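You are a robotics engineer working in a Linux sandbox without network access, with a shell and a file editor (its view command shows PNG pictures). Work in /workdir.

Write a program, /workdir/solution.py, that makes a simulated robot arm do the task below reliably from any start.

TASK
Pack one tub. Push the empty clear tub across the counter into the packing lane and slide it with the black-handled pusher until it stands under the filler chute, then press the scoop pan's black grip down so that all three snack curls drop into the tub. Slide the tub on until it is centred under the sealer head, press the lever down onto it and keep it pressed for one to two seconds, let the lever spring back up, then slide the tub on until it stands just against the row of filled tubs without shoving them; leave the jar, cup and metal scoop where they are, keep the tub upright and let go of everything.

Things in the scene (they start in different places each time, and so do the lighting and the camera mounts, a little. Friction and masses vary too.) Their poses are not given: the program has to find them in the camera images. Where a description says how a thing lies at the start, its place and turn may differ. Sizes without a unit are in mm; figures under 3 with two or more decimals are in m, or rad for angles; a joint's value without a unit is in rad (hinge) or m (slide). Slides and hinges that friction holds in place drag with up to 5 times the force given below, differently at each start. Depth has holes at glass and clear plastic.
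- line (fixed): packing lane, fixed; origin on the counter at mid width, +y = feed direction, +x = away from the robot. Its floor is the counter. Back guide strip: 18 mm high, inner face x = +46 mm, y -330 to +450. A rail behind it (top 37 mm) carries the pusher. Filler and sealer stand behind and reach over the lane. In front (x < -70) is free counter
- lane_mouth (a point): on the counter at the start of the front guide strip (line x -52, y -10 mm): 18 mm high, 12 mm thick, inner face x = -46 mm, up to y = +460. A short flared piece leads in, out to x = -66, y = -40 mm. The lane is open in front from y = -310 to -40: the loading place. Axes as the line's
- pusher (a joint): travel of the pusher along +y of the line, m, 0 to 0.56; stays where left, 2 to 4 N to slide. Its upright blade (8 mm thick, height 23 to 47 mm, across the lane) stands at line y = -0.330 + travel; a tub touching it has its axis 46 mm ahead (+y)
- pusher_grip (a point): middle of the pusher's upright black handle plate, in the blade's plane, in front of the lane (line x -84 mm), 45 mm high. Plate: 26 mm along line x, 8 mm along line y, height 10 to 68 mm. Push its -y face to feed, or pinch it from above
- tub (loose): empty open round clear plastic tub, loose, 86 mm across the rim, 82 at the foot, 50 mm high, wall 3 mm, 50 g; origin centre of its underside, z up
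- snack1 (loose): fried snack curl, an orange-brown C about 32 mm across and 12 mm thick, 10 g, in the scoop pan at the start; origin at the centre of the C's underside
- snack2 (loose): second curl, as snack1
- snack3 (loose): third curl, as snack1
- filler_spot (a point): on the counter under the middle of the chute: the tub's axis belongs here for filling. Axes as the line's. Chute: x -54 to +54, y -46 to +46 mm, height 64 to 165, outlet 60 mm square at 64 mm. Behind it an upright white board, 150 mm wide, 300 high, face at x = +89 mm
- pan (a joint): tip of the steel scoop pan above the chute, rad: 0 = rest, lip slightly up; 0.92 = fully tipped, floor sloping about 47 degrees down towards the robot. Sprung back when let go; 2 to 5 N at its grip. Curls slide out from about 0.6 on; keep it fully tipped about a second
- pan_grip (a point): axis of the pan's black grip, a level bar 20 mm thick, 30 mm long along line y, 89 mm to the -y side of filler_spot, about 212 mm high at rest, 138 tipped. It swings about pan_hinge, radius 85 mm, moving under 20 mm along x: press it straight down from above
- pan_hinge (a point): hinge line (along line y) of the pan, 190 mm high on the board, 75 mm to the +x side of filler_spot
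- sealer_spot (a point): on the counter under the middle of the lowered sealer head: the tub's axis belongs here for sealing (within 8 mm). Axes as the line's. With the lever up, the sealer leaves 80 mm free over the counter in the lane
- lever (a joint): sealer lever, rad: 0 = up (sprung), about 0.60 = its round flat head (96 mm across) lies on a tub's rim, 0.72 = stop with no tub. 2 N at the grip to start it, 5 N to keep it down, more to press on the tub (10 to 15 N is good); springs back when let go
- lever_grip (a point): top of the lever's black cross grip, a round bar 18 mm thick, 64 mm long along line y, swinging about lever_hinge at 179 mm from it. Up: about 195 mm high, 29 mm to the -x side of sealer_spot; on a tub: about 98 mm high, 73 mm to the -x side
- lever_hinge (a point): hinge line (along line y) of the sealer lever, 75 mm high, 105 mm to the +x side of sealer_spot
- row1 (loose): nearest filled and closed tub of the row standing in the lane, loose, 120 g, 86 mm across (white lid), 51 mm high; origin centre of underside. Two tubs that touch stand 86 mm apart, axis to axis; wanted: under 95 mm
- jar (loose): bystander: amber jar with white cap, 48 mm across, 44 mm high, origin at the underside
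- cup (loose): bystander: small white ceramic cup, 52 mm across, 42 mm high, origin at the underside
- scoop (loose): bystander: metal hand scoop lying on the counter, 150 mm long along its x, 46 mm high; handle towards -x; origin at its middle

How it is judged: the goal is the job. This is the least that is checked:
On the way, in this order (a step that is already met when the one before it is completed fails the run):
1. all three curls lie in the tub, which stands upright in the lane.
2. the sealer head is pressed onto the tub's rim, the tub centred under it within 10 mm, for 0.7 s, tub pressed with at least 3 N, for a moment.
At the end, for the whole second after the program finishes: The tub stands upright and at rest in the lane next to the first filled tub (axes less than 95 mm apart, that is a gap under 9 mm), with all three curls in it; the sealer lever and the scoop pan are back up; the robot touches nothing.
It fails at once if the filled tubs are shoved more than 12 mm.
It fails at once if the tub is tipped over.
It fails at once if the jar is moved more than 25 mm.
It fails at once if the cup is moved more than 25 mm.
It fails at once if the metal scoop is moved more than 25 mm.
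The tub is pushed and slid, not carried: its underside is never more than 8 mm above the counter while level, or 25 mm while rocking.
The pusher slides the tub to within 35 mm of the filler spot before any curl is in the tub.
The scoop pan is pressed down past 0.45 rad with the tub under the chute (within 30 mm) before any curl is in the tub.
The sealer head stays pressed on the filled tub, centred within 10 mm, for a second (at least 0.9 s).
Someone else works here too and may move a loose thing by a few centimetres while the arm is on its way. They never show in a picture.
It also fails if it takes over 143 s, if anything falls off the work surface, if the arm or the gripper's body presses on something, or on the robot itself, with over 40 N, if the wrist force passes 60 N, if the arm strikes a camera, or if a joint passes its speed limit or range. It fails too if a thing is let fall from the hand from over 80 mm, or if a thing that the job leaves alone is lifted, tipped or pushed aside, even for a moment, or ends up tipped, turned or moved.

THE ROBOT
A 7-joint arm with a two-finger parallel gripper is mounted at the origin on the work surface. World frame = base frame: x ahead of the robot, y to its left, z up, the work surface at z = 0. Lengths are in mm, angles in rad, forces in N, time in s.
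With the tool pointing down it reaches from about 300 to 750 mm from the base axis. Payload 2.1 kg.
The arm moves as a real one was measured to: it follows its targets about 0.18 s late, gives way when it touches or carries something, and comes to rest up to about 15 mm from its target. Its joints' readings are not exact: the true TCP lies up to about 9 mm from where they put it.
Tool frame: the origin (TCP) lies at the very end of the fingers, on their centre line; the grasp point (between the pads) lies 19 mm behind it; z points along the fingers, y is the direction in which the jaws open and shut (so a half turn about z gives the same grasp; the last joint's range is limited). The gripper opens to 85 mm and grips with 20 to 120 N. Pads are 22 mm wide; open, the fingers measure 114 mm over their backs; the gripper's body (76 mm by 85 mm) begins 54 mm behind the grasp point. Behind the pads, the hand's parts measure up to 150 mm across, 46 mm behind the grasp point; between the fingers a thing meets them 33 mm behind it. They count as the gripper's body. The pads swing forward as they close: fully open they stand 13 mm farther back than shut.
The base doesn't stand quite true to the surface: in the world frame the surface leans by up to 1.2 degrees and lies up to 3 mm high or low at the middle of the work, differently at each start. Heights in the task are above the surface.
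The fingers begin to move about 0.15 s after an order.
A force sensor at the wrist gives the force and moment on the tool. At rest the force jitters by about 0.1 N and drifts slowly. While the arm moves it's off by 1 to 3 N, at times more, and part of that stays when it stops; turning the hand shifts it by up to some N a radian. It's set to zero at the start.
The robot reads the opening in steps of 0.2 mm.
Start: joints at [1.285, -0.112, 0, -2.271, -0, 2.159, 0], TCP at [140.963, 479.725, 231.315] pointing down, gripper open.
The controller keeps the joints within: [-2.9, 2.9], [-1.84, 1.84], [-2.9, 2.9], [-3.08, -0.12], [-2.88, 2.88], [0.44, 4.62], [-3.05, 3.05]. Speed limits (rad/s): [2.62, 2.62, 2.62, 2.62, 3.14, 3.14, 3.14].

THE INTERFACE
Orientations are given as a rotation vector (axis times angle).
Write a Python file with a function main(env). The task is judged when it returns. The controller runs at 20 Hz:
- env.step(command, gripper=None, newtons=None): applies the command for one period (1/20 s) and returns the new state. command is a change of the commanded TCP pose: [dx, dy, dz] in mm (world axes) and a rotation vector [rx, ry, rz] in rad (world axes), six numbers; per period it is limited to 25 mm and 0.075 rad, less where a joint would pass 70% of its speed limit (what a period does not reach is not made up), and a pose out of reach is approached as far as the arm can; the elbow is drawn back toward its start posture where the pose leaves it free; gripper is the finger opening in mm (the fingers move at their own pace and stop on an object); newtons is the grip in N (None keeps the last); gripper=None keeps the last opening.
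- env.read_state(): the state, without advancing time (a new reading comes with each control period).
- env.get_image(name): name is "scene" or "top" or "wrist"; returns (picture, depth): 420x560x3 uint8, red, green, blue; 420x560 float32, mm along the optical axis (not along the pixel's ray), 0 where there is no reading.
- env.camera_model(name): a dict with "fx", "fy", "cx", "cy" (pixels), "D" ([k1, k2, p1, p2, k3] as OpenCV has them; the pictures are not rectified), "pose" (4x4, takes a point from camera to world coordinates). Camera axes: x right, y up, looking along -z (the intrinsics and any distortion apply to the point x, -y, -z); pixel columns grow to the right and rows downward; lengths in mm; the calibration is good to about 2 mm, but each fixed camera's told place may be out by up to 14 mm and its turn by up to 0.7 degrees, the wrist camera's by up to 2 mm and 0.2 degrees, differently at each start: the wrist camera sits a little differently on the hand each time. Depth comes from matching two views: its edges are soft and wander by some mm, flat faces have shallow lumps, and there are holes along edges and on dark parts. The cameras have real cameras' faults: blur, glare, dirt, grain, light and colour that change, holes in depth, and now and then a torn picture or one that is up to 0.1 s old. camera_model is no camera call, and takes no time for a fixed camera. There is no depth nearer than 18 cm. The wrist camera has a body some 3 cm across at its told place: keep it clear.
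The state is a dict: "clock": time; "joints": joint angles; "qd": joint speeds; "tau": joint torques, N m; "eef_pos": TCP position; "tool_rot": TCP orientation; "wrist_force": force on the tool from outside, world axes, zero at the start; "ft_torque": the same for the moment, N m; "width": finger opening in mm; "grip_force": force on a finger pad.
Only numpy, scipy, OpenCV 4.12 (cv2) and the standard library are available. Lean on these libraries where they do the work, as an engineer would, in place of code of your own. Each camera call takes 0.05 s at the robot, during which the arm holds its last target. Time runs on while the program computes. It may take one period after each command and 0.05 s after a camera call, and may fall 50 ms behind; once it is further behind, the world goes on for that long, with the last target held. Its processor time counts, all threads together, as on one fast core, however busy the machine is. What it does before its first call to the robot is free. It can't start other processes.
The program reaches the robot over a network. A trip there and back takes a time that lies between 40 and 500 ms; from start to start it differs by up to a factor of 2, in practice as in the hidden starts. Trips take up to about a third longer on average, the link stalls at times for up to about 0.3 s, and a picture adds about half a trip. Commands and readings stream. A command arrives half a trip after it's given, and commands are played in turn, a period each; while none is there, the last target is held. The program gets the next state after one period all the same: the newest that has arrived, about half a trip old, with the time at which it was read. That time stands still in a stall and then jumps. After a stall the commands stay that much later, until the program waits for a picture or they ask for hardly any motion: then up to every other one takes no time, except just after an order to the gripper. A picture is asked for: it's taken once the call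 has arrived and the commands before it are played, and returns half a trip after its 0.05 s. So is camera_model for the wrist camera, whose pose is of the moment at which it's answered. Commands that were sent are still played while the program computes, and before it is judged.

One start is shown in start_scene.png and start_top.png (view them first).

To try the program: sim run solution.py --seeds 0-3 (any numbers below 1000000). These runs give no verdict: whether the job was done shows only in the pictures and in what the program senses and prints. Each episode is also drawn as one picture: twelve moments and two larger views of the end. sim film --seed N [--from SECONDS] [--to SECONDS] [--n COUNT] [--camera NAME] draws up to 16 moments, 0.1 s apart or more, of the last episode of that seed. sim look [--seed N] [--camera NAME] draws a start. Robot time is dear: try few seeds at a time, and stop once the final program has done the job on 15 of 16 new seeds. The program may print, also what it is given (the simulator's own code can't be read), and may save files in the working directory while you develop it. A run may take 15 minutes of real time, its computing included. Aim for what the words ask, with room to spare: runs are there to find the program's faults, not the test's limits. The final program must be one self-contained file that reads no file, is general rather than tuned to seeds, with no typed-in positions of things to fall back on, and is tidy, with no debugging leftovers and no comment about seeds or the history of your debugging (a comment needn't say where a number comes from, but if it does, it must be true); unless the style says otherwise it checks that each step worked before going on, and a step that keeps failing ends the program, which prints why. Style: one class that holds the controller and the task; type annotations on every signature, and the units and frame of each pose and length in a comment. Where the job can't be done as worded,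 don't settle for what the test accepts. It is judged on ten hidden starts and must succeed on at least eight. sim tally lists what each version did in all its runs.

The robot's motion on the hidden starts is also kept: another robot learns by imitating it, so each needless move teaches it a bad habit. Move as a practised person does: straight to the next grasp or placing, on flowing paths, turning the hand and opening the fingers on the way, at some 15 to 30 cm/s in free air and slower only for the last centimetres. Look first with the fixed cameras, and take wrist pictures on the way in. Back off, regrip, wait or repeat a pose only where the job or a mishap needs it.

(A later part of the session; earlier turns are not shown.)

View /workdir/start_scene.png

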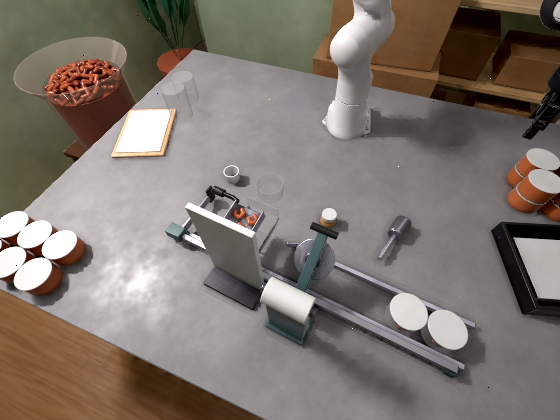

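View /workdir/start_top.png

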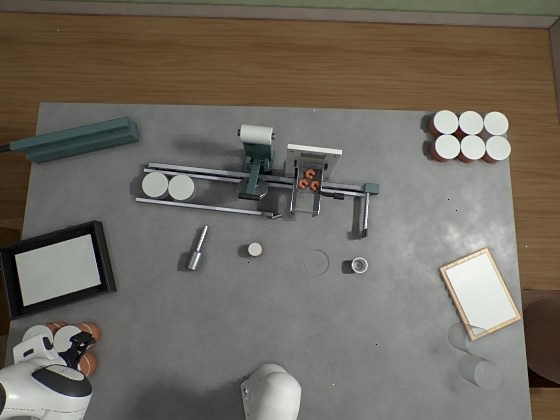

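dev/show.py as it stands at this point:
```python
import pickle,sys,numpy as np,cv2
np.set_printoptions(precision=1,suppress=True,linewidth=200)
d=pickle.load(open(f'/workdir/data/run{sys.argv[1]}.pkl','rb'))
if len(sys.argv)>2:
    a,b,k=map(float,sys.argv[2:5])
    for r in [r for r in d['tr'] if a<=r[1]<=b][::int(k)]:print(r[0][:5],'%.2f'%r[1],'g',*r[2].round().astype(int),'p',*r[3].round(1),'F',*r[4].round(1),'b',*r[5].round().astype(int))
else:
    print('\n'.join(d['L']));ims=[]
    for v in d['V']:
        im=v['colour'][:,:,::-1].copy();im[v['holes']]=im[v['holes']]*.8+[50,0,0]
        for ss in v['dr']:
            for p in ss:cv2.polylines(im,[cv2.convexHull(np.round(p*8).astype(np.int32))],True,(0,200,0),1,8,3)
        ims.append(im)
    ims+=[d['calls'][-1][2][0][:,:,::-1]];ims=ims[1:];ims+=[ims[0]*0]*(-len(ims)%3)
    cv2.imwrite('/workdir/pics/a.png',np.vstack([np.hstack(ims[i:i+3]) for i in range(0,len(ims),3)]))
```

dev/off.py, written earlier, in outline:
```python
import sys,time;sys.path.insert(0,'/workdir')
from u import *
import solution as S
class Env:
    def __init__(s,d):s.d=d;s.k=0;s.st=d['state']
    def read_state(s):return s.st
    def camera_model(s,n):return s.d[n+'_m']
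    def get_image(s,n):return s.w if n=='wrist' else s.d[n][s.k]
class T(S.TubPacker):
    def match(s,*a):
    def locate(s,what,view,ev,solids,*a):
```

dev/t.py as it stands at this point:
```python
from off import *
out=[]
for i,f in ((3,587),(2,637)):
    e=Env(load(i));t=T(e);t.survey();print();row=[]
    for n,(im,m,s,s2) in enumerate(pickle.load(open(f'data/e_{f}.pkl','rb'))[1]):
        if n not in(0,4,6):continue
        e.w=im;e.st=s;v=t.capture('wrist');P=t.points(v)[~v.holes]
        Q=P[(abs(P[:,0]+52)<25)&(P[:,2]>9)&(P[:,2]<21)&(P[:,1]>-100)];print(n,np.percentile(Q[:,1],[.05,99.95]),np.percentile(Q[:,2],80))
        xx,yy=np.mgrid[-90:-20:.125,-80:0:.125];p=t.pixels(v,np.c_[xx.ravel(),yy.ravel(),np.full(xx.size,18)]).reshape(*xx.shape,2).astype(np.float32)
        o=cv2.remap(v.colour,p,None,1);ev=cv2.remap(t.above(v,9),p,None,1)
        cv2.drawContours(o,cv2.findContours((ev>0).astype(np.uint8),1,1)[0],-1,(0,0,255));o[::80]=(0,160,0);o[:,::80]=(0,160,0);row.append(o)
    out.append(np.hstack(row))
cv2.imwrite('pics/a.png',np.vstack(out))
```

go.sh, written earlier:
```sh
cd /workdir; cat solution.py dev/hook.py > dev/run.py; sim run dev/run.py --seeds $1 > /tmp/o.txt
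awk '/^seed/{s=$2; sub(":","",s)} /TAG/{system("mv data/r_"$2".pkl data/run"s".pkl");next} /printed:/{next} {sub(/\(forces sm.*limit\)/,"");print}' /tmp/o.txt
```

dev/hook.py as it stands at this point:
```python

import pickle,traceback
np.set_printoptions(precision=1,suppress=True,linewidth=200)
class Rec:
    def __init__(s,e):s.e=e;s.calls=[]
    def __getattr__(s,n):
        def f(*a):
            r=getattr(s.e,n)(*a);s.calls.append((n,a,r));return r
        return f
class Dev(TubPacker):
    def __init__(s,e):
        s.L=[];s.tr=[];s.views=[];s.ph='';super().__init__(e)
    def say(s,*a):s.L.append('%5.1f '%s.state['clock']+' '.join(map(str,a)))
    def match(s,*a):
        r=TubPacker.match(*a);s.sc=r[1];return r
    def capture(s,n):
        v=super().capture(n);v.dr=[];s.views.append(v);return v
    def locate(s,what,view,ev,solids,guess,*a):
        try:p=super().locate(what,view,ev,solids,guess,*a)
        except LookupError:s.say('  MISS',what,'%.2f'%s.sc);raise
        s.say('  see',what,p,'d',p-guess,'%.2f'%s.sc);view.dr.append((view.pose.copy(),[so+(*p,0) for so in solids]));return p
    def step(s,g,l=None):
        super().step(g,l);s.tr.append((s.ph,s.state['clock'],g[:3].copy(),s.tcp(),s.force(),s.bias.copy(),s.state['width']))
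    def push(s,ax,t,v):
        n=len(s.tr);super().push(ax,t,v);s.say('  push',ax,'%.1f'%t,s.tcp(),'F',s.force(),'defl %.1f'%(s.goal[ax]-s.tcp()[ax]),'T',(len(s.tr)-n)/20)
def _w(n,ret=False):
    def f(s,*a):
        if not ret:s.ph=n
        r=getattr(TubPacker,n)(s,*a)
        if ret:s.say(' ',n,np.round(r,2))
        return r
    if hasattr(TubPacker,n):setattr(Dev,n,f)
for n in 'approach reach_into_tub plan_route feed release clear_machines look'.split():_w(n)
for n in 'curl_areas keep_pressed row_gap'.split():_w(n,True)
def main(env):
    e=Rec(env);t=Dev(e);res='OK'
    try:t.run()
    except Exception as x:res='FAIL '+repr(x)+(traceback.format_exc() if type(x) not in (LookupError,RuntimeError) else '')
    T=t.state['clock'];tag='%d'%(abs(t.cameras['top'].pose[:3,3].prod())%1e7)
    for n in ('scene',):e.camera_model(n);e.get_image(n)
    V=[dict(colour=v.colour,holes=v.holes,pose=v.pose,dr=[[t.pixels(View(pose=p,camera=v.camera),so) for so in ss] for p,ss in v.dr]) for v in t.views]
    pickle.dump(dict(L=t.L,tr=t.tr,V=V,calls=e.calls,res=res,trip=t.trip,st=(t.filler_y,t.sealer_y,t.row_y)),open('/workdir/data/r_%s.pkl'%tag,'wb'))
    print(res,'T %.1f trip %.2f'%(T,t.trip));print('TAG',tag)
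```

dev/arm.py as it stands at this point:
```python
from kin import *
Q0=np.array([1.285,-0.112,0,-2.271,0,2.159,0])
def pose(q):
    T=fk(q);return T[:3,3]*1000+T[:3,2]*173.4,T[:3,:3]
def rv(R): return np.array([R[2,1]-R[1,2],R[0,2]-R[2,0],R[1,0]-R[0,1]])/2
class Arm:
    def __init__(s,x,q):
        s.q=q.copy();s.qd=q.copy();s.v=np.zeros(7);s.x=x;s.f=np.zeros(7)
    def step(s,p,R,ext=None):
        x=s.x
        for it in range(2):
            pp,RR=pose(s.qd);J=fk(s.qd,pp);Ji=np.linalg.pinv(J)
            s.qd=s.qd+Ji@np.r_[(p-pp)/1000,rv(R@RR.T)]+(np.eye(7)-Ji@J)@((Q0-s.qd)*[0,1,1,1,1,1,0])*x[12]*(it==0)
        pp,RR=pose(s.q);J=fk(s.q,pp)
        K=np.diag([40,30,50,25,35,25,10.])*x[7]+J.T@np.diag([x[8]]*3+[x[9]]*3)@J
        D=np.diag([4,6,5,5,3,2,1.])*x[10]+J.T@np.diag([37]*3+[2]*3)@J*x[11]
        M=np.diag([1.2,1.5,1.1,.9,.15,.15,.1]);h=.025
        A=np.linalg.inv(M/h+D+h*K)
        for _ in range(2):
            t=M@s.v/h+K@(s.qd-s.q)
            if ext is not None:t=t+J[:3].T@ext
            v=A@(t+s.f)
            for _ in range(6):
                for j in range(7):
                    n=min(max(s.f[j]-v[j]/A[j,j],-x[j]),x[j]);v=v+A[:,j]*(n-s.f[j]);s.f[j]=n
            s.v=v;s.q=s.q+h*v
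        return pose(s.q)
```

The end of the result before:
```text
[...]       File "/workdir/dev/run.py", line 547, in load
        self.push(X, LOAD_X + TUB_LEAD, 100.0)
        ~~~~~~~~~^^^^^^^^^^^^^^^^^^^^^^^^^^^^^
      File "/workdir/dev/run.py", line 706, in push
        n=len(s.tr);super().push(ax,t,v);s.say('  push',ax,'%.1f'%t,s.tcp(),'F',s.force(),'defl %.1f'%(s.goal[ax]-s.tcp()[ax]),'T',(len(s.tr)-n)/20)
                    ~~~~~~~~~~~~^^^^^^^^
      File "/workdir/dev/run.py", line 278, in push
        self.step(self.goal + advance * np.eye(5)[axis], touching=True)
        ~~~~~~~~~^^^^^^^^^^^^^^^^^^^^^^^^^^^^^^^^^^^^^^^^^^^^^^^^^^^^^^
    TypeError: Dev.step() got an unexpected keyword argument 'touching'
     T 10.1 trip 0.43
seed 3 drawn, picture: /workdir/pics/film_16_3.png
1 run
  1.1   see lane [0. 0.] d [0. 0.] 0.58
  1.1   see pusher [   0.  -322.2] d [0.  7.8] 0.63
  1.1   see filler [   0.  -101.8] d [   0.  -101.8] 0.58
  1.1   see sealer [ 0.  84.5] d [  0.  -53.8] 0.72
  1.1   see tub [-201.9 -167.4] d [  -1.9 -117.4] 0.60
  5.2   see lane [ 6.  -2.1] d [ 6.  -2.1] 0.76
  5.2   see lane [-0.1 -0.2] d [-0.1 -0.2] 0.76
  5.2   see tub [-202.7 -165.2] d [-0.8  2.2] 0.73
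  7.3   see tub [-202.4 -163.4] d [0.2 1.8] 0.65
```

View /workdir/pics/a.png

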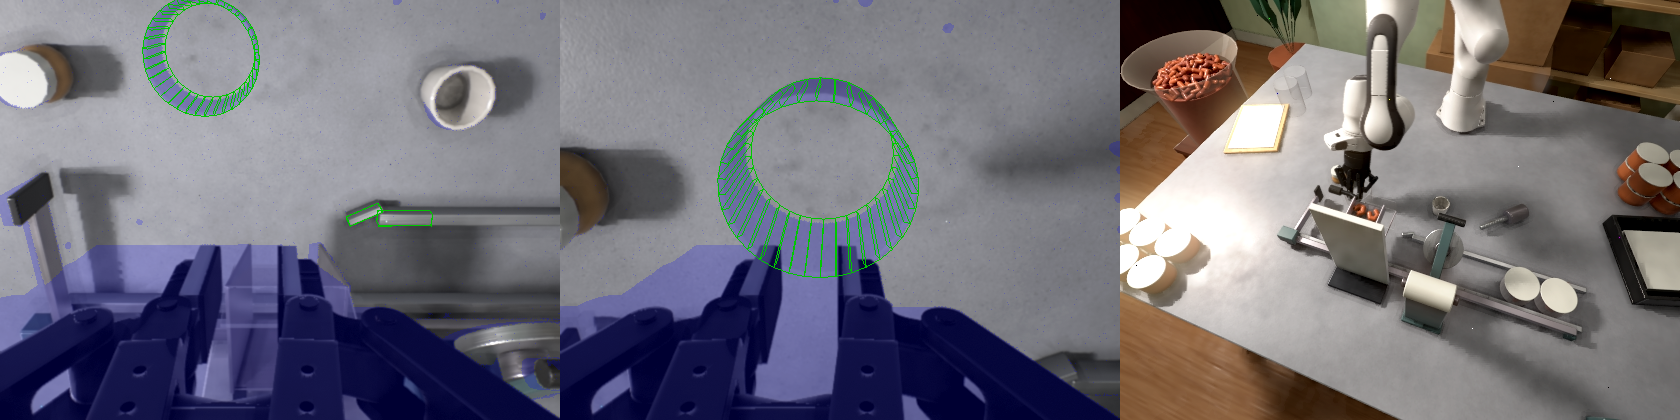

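```bash
cd /workdir; sed -i 's/def step(s,g,l=None)/def step(s,g,touching=False)/; s/super().step(g,l)/super().step(g,touching)/' dev/hook.py; bash dev/go.sh 3; python3 dev/show.py 3 | tail -n +10
```

View /workdir/pics/a.png

```text
seed 3: ran (50.28 s, 0.24 s of it while the program computed)
  peaks : {'wrist_N': 56.35, 'joint_speed': 0.62}
    FAIL RuntimeError('the tub stands 3 mm across, -11 mm along from the sealer') T 47.9 trip 0.43
seed 3 drawn, picture: /workdir/pics/film_17_3.png
1 run
 14.1   push 0 23.0 [  22.2 -237.7   25.8] F [-0.8 -0.6  0.4] defl 4.4 T 3.9
 16.6   see lane [-0.6  5.1] d [-0.6  5.1] 0.61
 16.6   see tub [  -4.4 -243.8] d [-2.4 -4.8] 0.71
 22.4   push 1 -160.8 [ -83.1 -161.5   50. ] F [ -0.3 -11.   -0.9] defl 25.2 T 5.15
 25.0   see lane [ 5.  -2.2] d [ 5.  -2.2] 0.81
 25.0   see tub [ -0.8 -96.6] d [3.6 5.9] 0.26
 28.8   curl_areas [1172.6    0. ]
 36.7   push 1 19.6 [-87.1  18.8  43.5] F [ -3.5 -10.3   2.3] defl 28.9 T 5.7
 39.5   see lane [-1.   2.8] d [-1.   2.8] 0.67
 39.5   see lane [0. 0.] d [0. 0.] 0.67
 39.5   see tub [ 2.9 72.5] d [  3.8 -11.2] 0.28
 40.9   push 1 25.6 [-80.1  46.7 202.1] F [-0.3  0.7  0.8] defl -21.9 T 0.0
 43.5   see lane [-0.8 -5.3] d [-0.8 -5.3] 0.67
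 43.5   see lane [-0.2  0.2] d [-0.2  0.2] 0.67
 43.5   see tub [ 3.1 73. ] d [  0.2 -32.7] 0.29
 45.0   push 1 31.6 [-85.7  54.9 190.8] F [ 0.9 -0.3 -0.6] defl -8.3 T 0.0
 47.5   see lane [-0.2 -3.2] d [-0.2 -3.2] 0.67
 47.5   see lane [0. 0.] d [0. 0.] 0.67
 47.5   see tub [ 3.1 73.1] d [  0.  -34.8] 0.29
```

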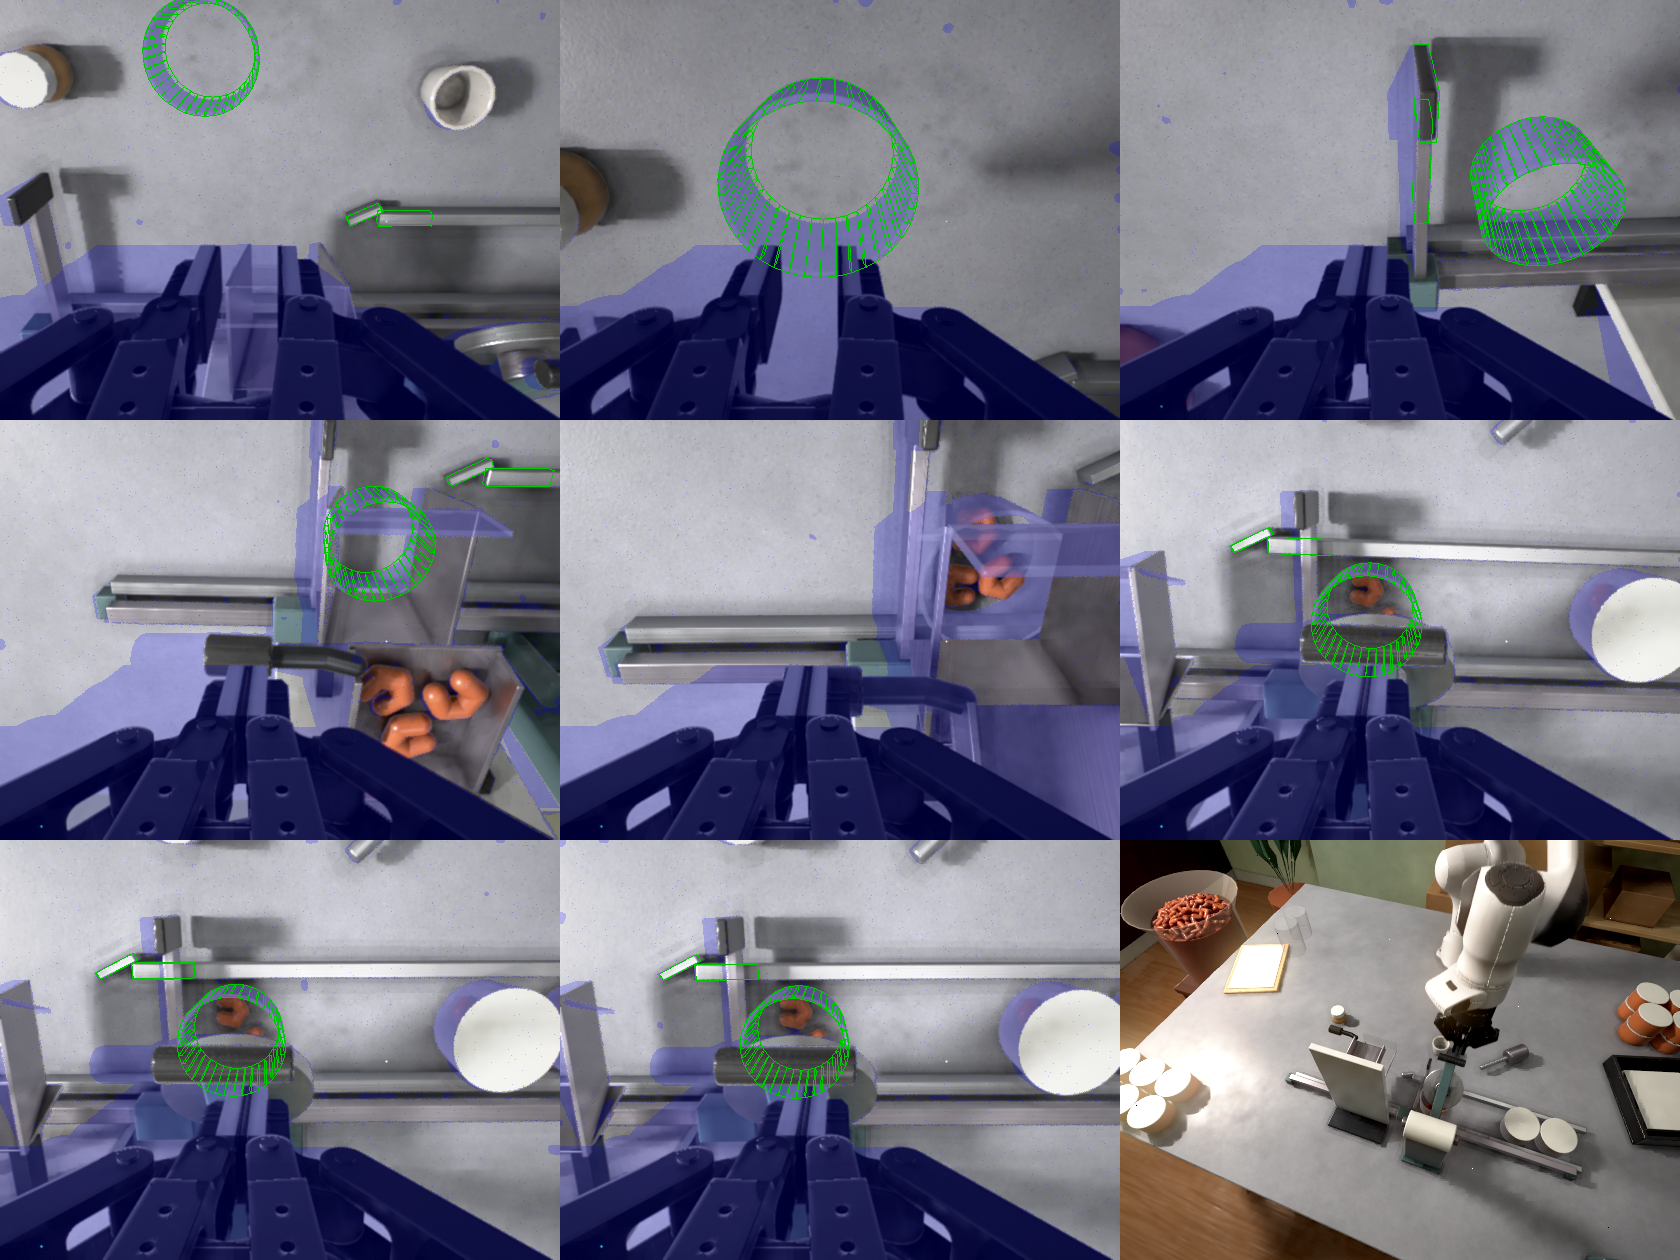

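```bash
cd /workdir; python3 dev/show.py 3 8.5 15 8;echo; python3 dev/show.py 3 17 23 8; echo; python3 dev/show.py 3 25 33 5; python3 - <<'E'
import pickle,numpy as np
d=pickle.load(open('data/run3.pkl','rb'))
for r in d['tr']:
    if np.linalg.norm(r[4])>22:print(r[1],r[3].round(),r[4].round())
E
cat > dev/rp.py <<'E'
# replay a recorded run's pictures through the current perception
from off import *
import sys
def views(n):
    d=pickle.load(open(f'/workdir/data/run{n}.pkl','rb'));cm={a[0]+'_m':r for c,a,r in d['calls'] if c=='camera_model'};cm['state']=d['calls'][0][2]
    t=T(Env(cm));ims=[(a[0],r) for c,a,r in d['calls'] if c=='get_image'];out=[]
    for v,(nm,(col,dep)) in zip(d['V'],ims):
        c=t.cameras[nm];out.append(S.View(camera=c,colour=col,holes=dep<=0,cloud=c.rays*dep[...,None],rows=240 if nm=='wrist' else 420,pose=v['pose']))
    t.filler_y,t.sealer_y,t.row_y=d['st'];return t,out,d
E
cat > dev/t.py <<'E'
from rp import *
t,V,d=views(3)
for i,y in ((1,-322),(3,-322),(4,-150),(6,27)):
    t.locate('p',V[i],t.low_parts(V[i]),t.pusher_solids(0),(0,y),(8,15),0)
t.locate('h',V[6],t.above(V[6],70),t.head_solids(),(0,84),(0,15),0)
P=t.points(V[4]);Q=P[(P[...,2]>218)&(P[...,2]<225)&(abs(P[...,0]+7)<15)&(P[...,1]<-170)];print(np.percentile(Q,[1,50,99],axis=0))
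P=t.points(V[6]);Q=P[(P[...,2]>192)&(P[...,2]<200)&(abs(P[...,0]+34)<15)&(P[...,1]>30)];print(np.percentile(Q,[1,50,99],axis=0))
E
python3 dev/t.py; cp data/run3.pkl data/keep3.pkl
```

```text
look 8.54 g -197 -163 24 p -198.6 -160.7 59.2 F -0.2 -0.8 0.1 b 0 0 -1
plan_ 8.87 g -184 -175 24 p -199.2 -160.5 35.9 F -0.6 -0.8 -0.3 b -1 1 -1
plan_ 9.36 g -142 -198 24 p -198.1 -162.2 22.4 F -0.5 -0.7 -0.1 b -1 1 -1
plan_ 9.75 g -99 -218 24 p -191.0 -167.3 24.6 F -0.5 -0.3 0.2 b 0 1 -1
plan_ 10.13 g -56 -239 24 p -161.2 -188.4 27.0 F -0.4 -0.4 -0.1 b 0 1 -1
plan_ 10.54 g -16 -239 24 p -123.4 -204.8 23.6 F -1.2 -0.5 0.6 b 0 1 -1
plan_ 10.97 g 10 -239 24 p -79.4 -230.1 21.6 F -0.9 -0.8 -0.1 b 0 1 -1
plan_ 11.33 g 17 -239 24 p -39.3 -239.6 23.3 F -0.9 -0.8 0.3 b 0 1 -1
plan_ 11.71 g 20 -239 24 p -5.1 -236.7 26.0 F -0.3 -0.6 0.1 b 0 1 -1
plan_ 12.12 g 21 -239 24 p 9.5 -238.9 26.6 F -0.6 -0.7 0.3 b 0 1 -1
plan_ 12.53 g 24 -239 24 p 13.8 -239.4 25.9 F -0.7 -0.6 0.4 b 0 1 -1
plan_ 12.95 g 26 -239 24 p 16.4 -238.6 25.9 F -0.6 -0.5 0.3 b 0 1 -1
plan_ 13.26 g 26 -239 24 p 18.0 -238.3 25.8 F -0.8 -0.6 0.3 b 0 1 -1
plan_ 13.68 g 26 -239 24 p 20.6 -238.2 25.8 F -0.6 -0.7 0.2 b 0 1 -1
plan_ 14.17 g 13 -239 31 p 22.5 -237.6 25.8 F -0.7 -0.5 0.5 b 0 1 -1
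plan_ 14.57 g -12 -239 85 p 23.6 -237.3 25.7 F -0.6 -0.6 0.3 b 0 1 -1
plan_ 14.93 g -51 -319 125 p 23.8 -238.6 26.8 F -0.4 -0.8 0.1 b 0 1 -1

feed 17.06 g -82 -349 48 p -61.8 -348.5 135.6 F -0.1 -0.9 0.0 b 0 0 -1
feed 17.47 g -82 -305 48 p -62.7 -349.9 133.1 F 0.5 -1.3 0.7 b 0 0 -1
feed 17.77 g -82 -245 48 p -82.5 -348.4 90.3 F 0.2 -0.7 0.6 b 0 0 -1
feed 18.26 g -82 -189 48 p -84.0 -340.9 48.1 F -0.7 -11.2 -2.7 b 0 0 -1
feed 18.68 g -82 -161 48 p -83.4 -293.3 48.9 F -2.6 -12.1 -1.4 b 0 0 -1
feed 19.07 g -82 -153 48 p -83.1 -236.3 49.4 F -1.9 -11.8 -0.6 b 0 0 -1
feed 19.44 g -82 -148 48 p -82.8 -194.5 49.8 F -1.2 -11.4 -1.2 b 0 0 -1
feed 19.82 g -82 -145 48 p -82.8 -178.9 50.0 F -0.1 -11.2 -1.4 b 0 0 -1
feed 20.28 g -82 -141 48 p -82.9 -173.9 50.0 F -0.3 -11.1 -1.4 b 0 0 -1
feed 20.62 g -82 -138 48 p -82.9 -171.6 50.0 F -0.3 -11.1 -1.2 b 0 0 -1
feed 21.06 g -82 -137 48 p -83.0 -167.0 50.0 F -0.3 -11.1 -1.1 b 0 0 -1
feed 21.43 g -82 -137 48 p -83.0 -164.1 50.0 F -0.2 -11.2 -0.9 b 0 0 -1
feed 21.83 g -82 -137 48 p -83.0 -162.3 50.0 F -0.2 -11.1 -0.8 b 0 0 -1
feed 22.27 g -82 -136 48 p -83.1 -161.6 50.0 F -0.3 -11.2 -1.0 b 0 0 -1
feed 22.62 g -82 -172 53 p -83.1 -161.2 50.0 F -0.2 -11.1 -0.8 b 0 0 -1

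look 25.08 g -16 -182 251 p -21.5 -181.8 250.1 F -0.4 -0.0 -0.2 b 0 0 -1
look 25.34 g -12 -187 235 p -19.9 -178.4 250.8 F 0.1 0.2 0.2 b -1 0 -2
look 25.59 g -10 -191 219 p -20.2 -179.1 250.8 F -0.1 -0.1 0.3 b -1 1 -2
look 25.80 g -12 -191 201 p -20.4 -180.7 250.6 F -0.1 0.0 0.4 b -1 1 -2
look 26.08 g -10 -191 184 p -18.9 -184.8 243.4 F -0.3 0.1 0.2 b -1 1 -2
look 26.30 g -5 -191 167 p -16.0 -189.0 229.5 F 0.1 0.0 0.4 b -1 1 -2
look 26.57 g 3 -191 151 p -17.6 -190.3 212.3 F -4.0 0.6 3.7 b -1 1 -2
look 26.73 g 6 -191 135 p -18.6 -190.2 203.2 F -3.5 0.4 3.1 b -1 1 -2
look 27.09 g 6 -191 135 p -16.9 -190.1 181.3 F -2.9 0.3 3.1 b -1 1 -2
look 27.30 g 6 -191 135 p -12.8 -190.1 168.4 F -3.1 0.6 3.5 b -1 1 -2
look 27.59 g 6 -191 135 p -4.8 -190.2 152.4 F -7.8 2.3 11.4 b -1 1 -2
look 27.83 g 6 -191 135 p -5.2 -190.2 152.8 F -12.6 4.3 19.4 b -1 1 -2
relea 28.93 g 5 -191 149 p -5.2 -190.0 152.9 F -12.3 4.3 19.3 b -1 1 -2
relea 29.18 g -10 -191 182 p -5.2 -190.0 152.9 F -12.1 4.3 19.2 b -1 1 -2
relea 29.43 g -10 -191 218 p -5.2 -190.0 152.9 F -12.1 4.4 19.1 b -1 1 -2
clear 29.65 g -22 -189 246 p -5.3 -190.0 153.4 F -10.6 4.0 14.5 b -1 1 -2
clear 29.89 g -87 -182 242 p -6.7 -190.4 157.4 F -3.1 1.1 2.4 b -1 1 -2
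feed 30.18 g -85 -179 175 p -13.5 -192.7 194.1 F -1.6 0.9 2.1 b -1 1 -2
feed 30.42 g -82 -176 108 p -11.3 -193.2 231.3 F 0.4 -0.6 1.5 b -1 1 -2
feed 30.64 g -82 -176 64 p -27.3 -190.8 243.5 F 1.7 -0.7 1.3 b -1 1 -2
feed 30.89 g -82 -165 48 p -72.1 -184.6 220.0 F -0.7 -0.2 1.9 b -1 1 -2
feed 31.13 g -82 -132 48 p -89.1 -176.1 163.6 F -0.5 -0.3 1.2 b -1 1 -2
feed 31.44 g -82 -94 48 p -91.8 -172.1 85.9 F 0.3 -0.2 -0.4 b -1 1 -2
feed 31.64 g -82 -57 48 p -90.3 -169.6 53.2 F 0.3 -0.1 -0.2 b -1 1 -2
feed 31.93 g -82 -21 48 p -86.0 -152.3 42.0 F -1.0 -3.0 -1.4 b -1 1 -2
feed 32.18 g -82 5 48 p -86.1 -142.0 43.8 F 1.9 -11.7 -6.7 b -1 1 -2
feed 32.43 g -82 19 48 p -85.9 -110.1 43.8 F -2.1 -11.7 -0.6 b -1 1 -2
feed 32.65 g -82 25 48 p -85.7 -75.5 43.9 F -2.0 -11.8 -0.4 b -1 1 -2
feed 32.94 g -82 28 48 p -85.8 -36.3 43.9 F -1.7 -10.8 0.1 b -1 1 -2
27.6917 [  -5. -190.  153.] [-14.   4.  19.]
27.7917 [  -5. -190.  153.] [-12.   4.  19.]
27.8333 [  -5. -190.  153.] [-13.   4.  19.]
27.8833 [  -5. -190.  153.] [-13.   4.  20.]
27.9333 [  -5. -190.  153.] [-13.   5.  20.]
27.9917 [  -5. -190.  153.] [-13.   5.  20.]
28.8833 [  -5. -190.  153.] [-12.   4.  20.]
28.9333 [  -5. -190.  153.] [-12.   4.  19.]
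28.975 [  -5. -190.  153.] [-12.   4.  19.]
29.025 [  -5. -190.  153.] [-12.   4.  19.]
29.075 [  -5. -190.  153.] [-12.   4.  19.]
29.1333 [  -5. -190.  153.] [-12.   4.  19.]
29.1833 [  -5. -190.  153.] [-12.   4.  19.]
29.2333 [  -5. -190.  153.] [-12.   4.  19.]
29.2667 [  -5. -190.  153.] [-12.   4.  19.]
29.3167 [  -5. -190.  153.] [-12.   4.  19.]
29.3667 [  -5. -190.  153.] [-12.   4.  19.]
29.425 [  -5. -190.  153.] [-12.   4.  19.]
29.475 [  -5. -190.  153.] [-12.   4.  19.]
29.525 [  -5. -190.  153.] [-12.   4.  18.]
45.6667 [-92.  38.  71.] [-18.  -3.  28.]
45.7167 [-92.  38.  71.] [-15.  -3.  22.]
45.7667 [-92.  38.  72.] [-19.  -5.  27.]
45.8167 [-92.  38.  72.] [-17.  -4.  24.]
p [  -1.3 -320.9] 0.52 | p [   0.3 -322. ] 0.60 | p [  -0.5 -142.7] 0.33 | p [-0.1 26.2] 0.61 | h [ 0. 84.] 0.39 | [[ -18.6 -205.5  218.1]
 [ -14.7 -190.7  220.3]
 [  -6.4 -176.3  222.1]]
[[-41.4  53.  192.1]
 [-35.4  82.8 194.7]
 [-27.5 114.1 196.6]]
```

```bash
cd /workdir; cat > dev/t.py <<'E'
from rp import *
np.set_printoptions(precision=2)
t,V,d=views(3)
for c,a,s in d['calls'][::3]:
    if c=='step' and (26.2<s['clock']<28 or 20<s['clock']<20.3):print(s['clock'],s['eef_pos'],s['wrist_force'],s['ft_torque'],np.degrees(S.Rotation.from_rotvec(s['tool_rot']).as_euler('xyz')))
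v=V[5];im=cv2.resize(v.colour[:,:,::-1],None,fx=2,fy=2)
for z in (165,190,215):cv2.polylines(im,[(t.pixels(v,np.array([(-54,-46,z),(-54,46,z),(54,46,z),(54,-46,z)])+[0,t.filler_y,0])*2).astype(np.int32)],True,(0,255,0))
for a in (.8,.92):
  for p in t.pixels(v,t.swing([(-7,t.filler_y-104,212),(-7,t.filler_y-74,212),(-7,t.filler_y-50,212)],S.PAN_HINGE,a)):cv2.circle(im,(p*2).astype(int).tolist(),3,(0,0,255) if a>.9 else (255,255,0),-1)
cv2.imwrite('pics/a.png',im)
P=t.points(V[4]);print(P[208:246:3,225])
E
python3 dev/t.py; sim film --seed 3 --from 27 --to 28.5 --n 2 --camera scene
```

View /workdir/pics/a.png

```text
20.075 [ 514.92 -172.77   47.78] [ -0.03 -10.78  -1.29] [-2.34  0.67 -1.02] [178.17 -23.77   0.16]
20.2833 [ 514.86 -170.78   47.78] [  0.11 -11.21  -1.39] [-2.34  0.65 -1.02] [178.17 -23.75   0.15]
26.25 [ 582.16 -192.79  227.9 ] [ 0.34 -0.88  0.37] [ 0.02  0.27 -0.01] [179.95 -12.59   0.71]
26.425 [ 582.88 -194.68  216.43] [-3.28 -0.12  3.25] [0.37 1.17 0.07] [-179.83  -12.25    0.64]
26.575 [ 581.83 -194.89  207.28] [-3.67 -0.58  3.31] [0.22 1.06 0.05] [-179.98  -12.18    0.61]
26.625 [ 581.41 -194.82  204.14] [-3.36 -0.47  2.57] [0.2  1.02 0.04] [179.95 -12.21   0.62]
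26.875 [ 580.98 -194.62  189.44] [-3.08 -0.22  3.03] [0.22 0.99 0.04] [179.79 -12.36   0.64]
27.025 [ 581.98 -194.51  180.3 ] [-2.58 -0.69  2.2 ] [0.21 0.76 0.04] [179.77 -12.37   0.65]
27.1917 [ 584.96 -194.48  169.97] [-2.52 -0.81  3.45] [0.1  0.65 0.01] [179.78 -12.51   0.67]
27.3 [ 587.48 -194.46  163.48] [-3.7  -0.01  3.27] [0.18 0.98 0.04] [179.83 -12.5    0.68]
27.4917 [ 592.88 -194.26  152.07] [-2.73 -0.55  3.94] [0.17 0.82 0.04] [179.94 -12.37   0.69]
27.6417 [ 595.4  -194.29  148.22] [-12.98   1.63  14.26] [0.7  2.99 0.19] [179.78 -12.28   0.75]
27.7917 [ 595.37 -194.35  147.97] [-12.95   3.12  19.06] [1.23 2.66 0.29] [179.5  -12.16   0.88]
27.9333 [ 595.37 -194.38  147.98] [-12.53   3.59  19.15] [1.4  2.58 0.32] [179.32 -12.1    0.97]
[[  98.98 -230.93    0.51]
 [ 102.06 -231.01    1.22]
 [-119.18 -170.57  375.05]
 [ -19.19 -197.21  211.34]
 [ -19.41 -196.83  214.21]
 [ -19.77 -196.42  217.24]
 [ -18.21 -196.52  217.19]
 [ -17.14 -196.48  217.93]
 [ -16.38 -196.37  219.13]
 [ -15.51 -196.29  220.15]
 [ -14.46 -196.25  220.89]
 [ -13.33 -196.24  221.5 ]
 [ -11.5  -196.39  221.11]]
picture: /workdir/pics/part_0_3.png
```

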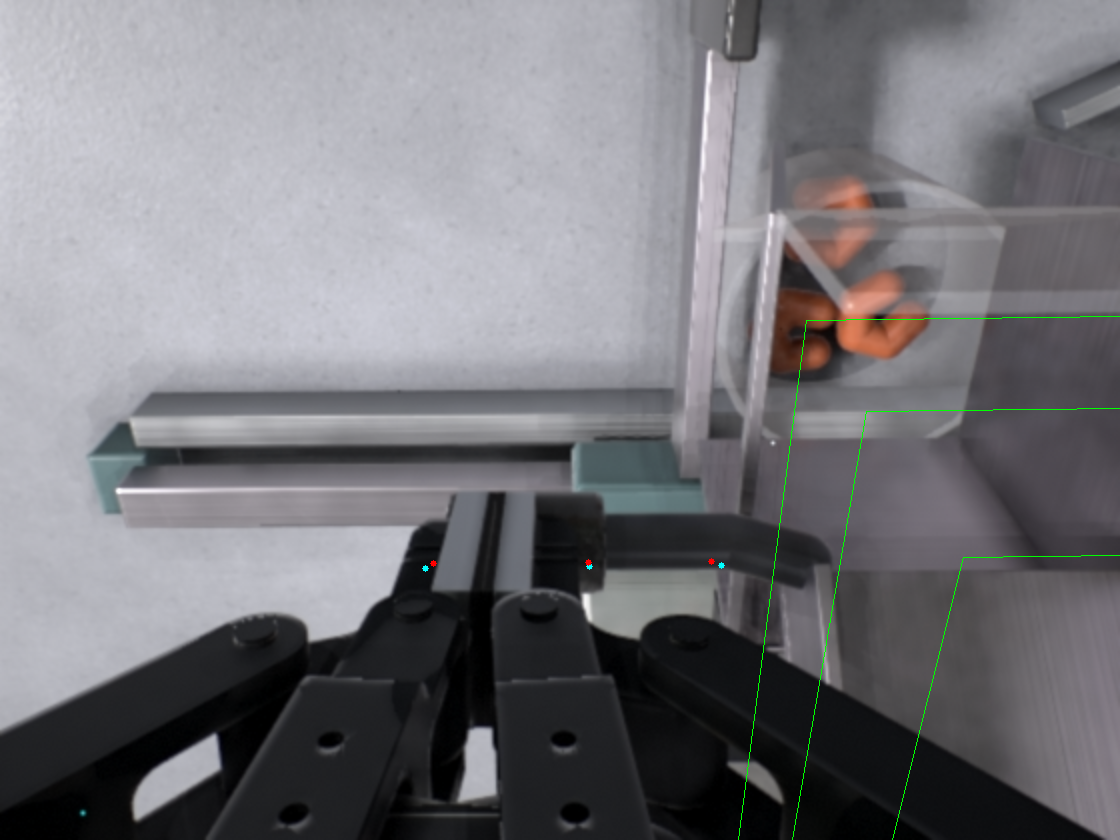

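```bash
cd /workdir; export OMP_NUM_THREADS=1 OPENBLAS_NUM_THREADS=1; cat > dev/t.py <<'E'
from rp import *
t,V,d=views(3)
v=V[5];o=t.locate('p',v,t.low_parts(v),t.pusher_solids(-142.7)+t.lane_solids(),(0,0),(8,8),0);print((v.pose@np.linalg.inv(t.mount))[:3,3]-[*o,0])
E
python3 dev/t.py
python3 - <<'E'
s=open('dev/arm.py').read()
s=s.replace("np.diag([40,30,50,25,35,25,10.])*x[7]","np.diag(np.array([40,30,50,25,35,25,10.])*x[7])").replace("np.diag([4,6,5,5,3,2,1.])*x[10]","np.diag(np.array([4,6,5,5,3,2,1.])*x[10]*(x[13:20] if len(x)>13 else 1))")
s=s.replace("[37]*3+[2]*3","[37]*3+[2*(x[20] if len(x)>13 else 1)]*3")
open('dev/arm.py','w').write(s)
E
cat > dev/id3.py <<'E'
from arm import *
import pickle,glob,sys
from scipy.optimize import least_squares
from multiprocessing import Pool
np.set_printoptions(precision=2,suppress=True,linewidth=190)
logs=[]
for f in sorted(glob.glob('data/e_*'))[:1]:
    l=pickle.load(open(f,'rb'))[0];logs.append([(p,Ro.from_rotvec(r).as_matrix(),s,k>0 and s['clock']-l[k-1][2]['clock']>.7) for k,(p,r,s) in enumerate(l)])
for f in sys.argv[1:]:
    c=pickle.load(open(f,'rb'))['calls'];s=c[0][2];p=s['eef_pos'];R=Ro.from_rotvec(s['tool_rot']);l=[];gap=False
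    for n,a,s in c:
        if n=='get_image':gap=True
        if n=='step' and not('keep3' in f and s['clock']>39):p=p+a[0][:3];R=Ro.from_rotvec(a[0][3:])*R;l.append((p,R.as_matrix(),s,gap));gap=False
    logs.append(l)
def res(lx,raw=False):
    x=np.exp(lx);out=[]
    for log in logs:
        a=Arm(x,log[0][2]['joints']);S=[];idx=[];FF=[]
        for k,(p,R,s,gap) in enumerate(log):
            if k and gap:
                for _ in range(14): S.append((*a.step(*last),a.q))
            F=log[min(k+11,len(log)-1)][2]['wrist_force']-[-.3,-.7,0];F=F*(np.linalg.norm(F)>2.8)+[0,0,lx[21]]
            last=(p,R,F);S.append((*a.step(*last),a.q));idx.append(len(S)-1)
        P=np.array([s[0] for s in S])
        for i,(p,r,s,_) in zip(idx,log):
            u=np.clip(i-np.arange(4,17,.1),0,None);Pi=np.stack([np.interp(u,np.arange(len(P)),P[:,c]) for c in range(3)],1)
            j=np.argmin(((Pi-s['eef_pos'])**2).sum(1));n=int(round(u[j]))
            out.append(np.r_[s['eef_pos']-Pi[j],100*rv(Ro.from_rotvec(s['tool_rot']).as_matrix()@S[n][1].T),10*(s['joints'][2]-S[n][2][2])])
    return np.array(out) if raw else np.r_[np.ravel(out),lx[13:21]*8]
if __name__=='__main__':
    x=np.log([0.296, 1.485, 0.625, 2.014, 1.628, 0.936, 0.907, 1.419, 506.174, 23.125, 1.553, 1.635, 0.026]+[1]*9);pool=Pool(4)
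    print(np.sqrt((res(x,1)**2).mean(0)))
    def jac(x):
        R=pool.map(res,[x]+[x+.04*e for e in np.eye(len(x))]);return (np.array(R[1:])-R[0]).T/.04
    r=least_squares(res,x,jac,loss='soft_l1',max_nfev=14);print(np.exp(r.x).round(3).tolist());print(np.sqrt((res(r.x,1)**2).mean(0)),abs(res(r.x,1)).max(0))
E
time python3 dev/id3.py data/keep3.pkl
```

```text
p [-5.   0.4] 0.08 | [   0.6 -192.2  145.1]
[2.83 3.31 2.83 0.9  0.79 0.9  0.56]
[0.573, 1.62, 0.343, 1.756, 2.061, 0.807, 0.869, 1.825, 319.678, 16.088, 2.346, 1.386, 0.029, 1.379, 0.876, 1.357, 1.038, 1.064, 1.698, 1.34, 1.046, 0.446]
[2.79 1.52 2.39 0.66 0.66 0.52 0.49] [12.26  5.8  13.79  2.24  3.48  2.35  2.24]

real	2m5.974s
user	6m53.904s
sys	0m0.176s
```

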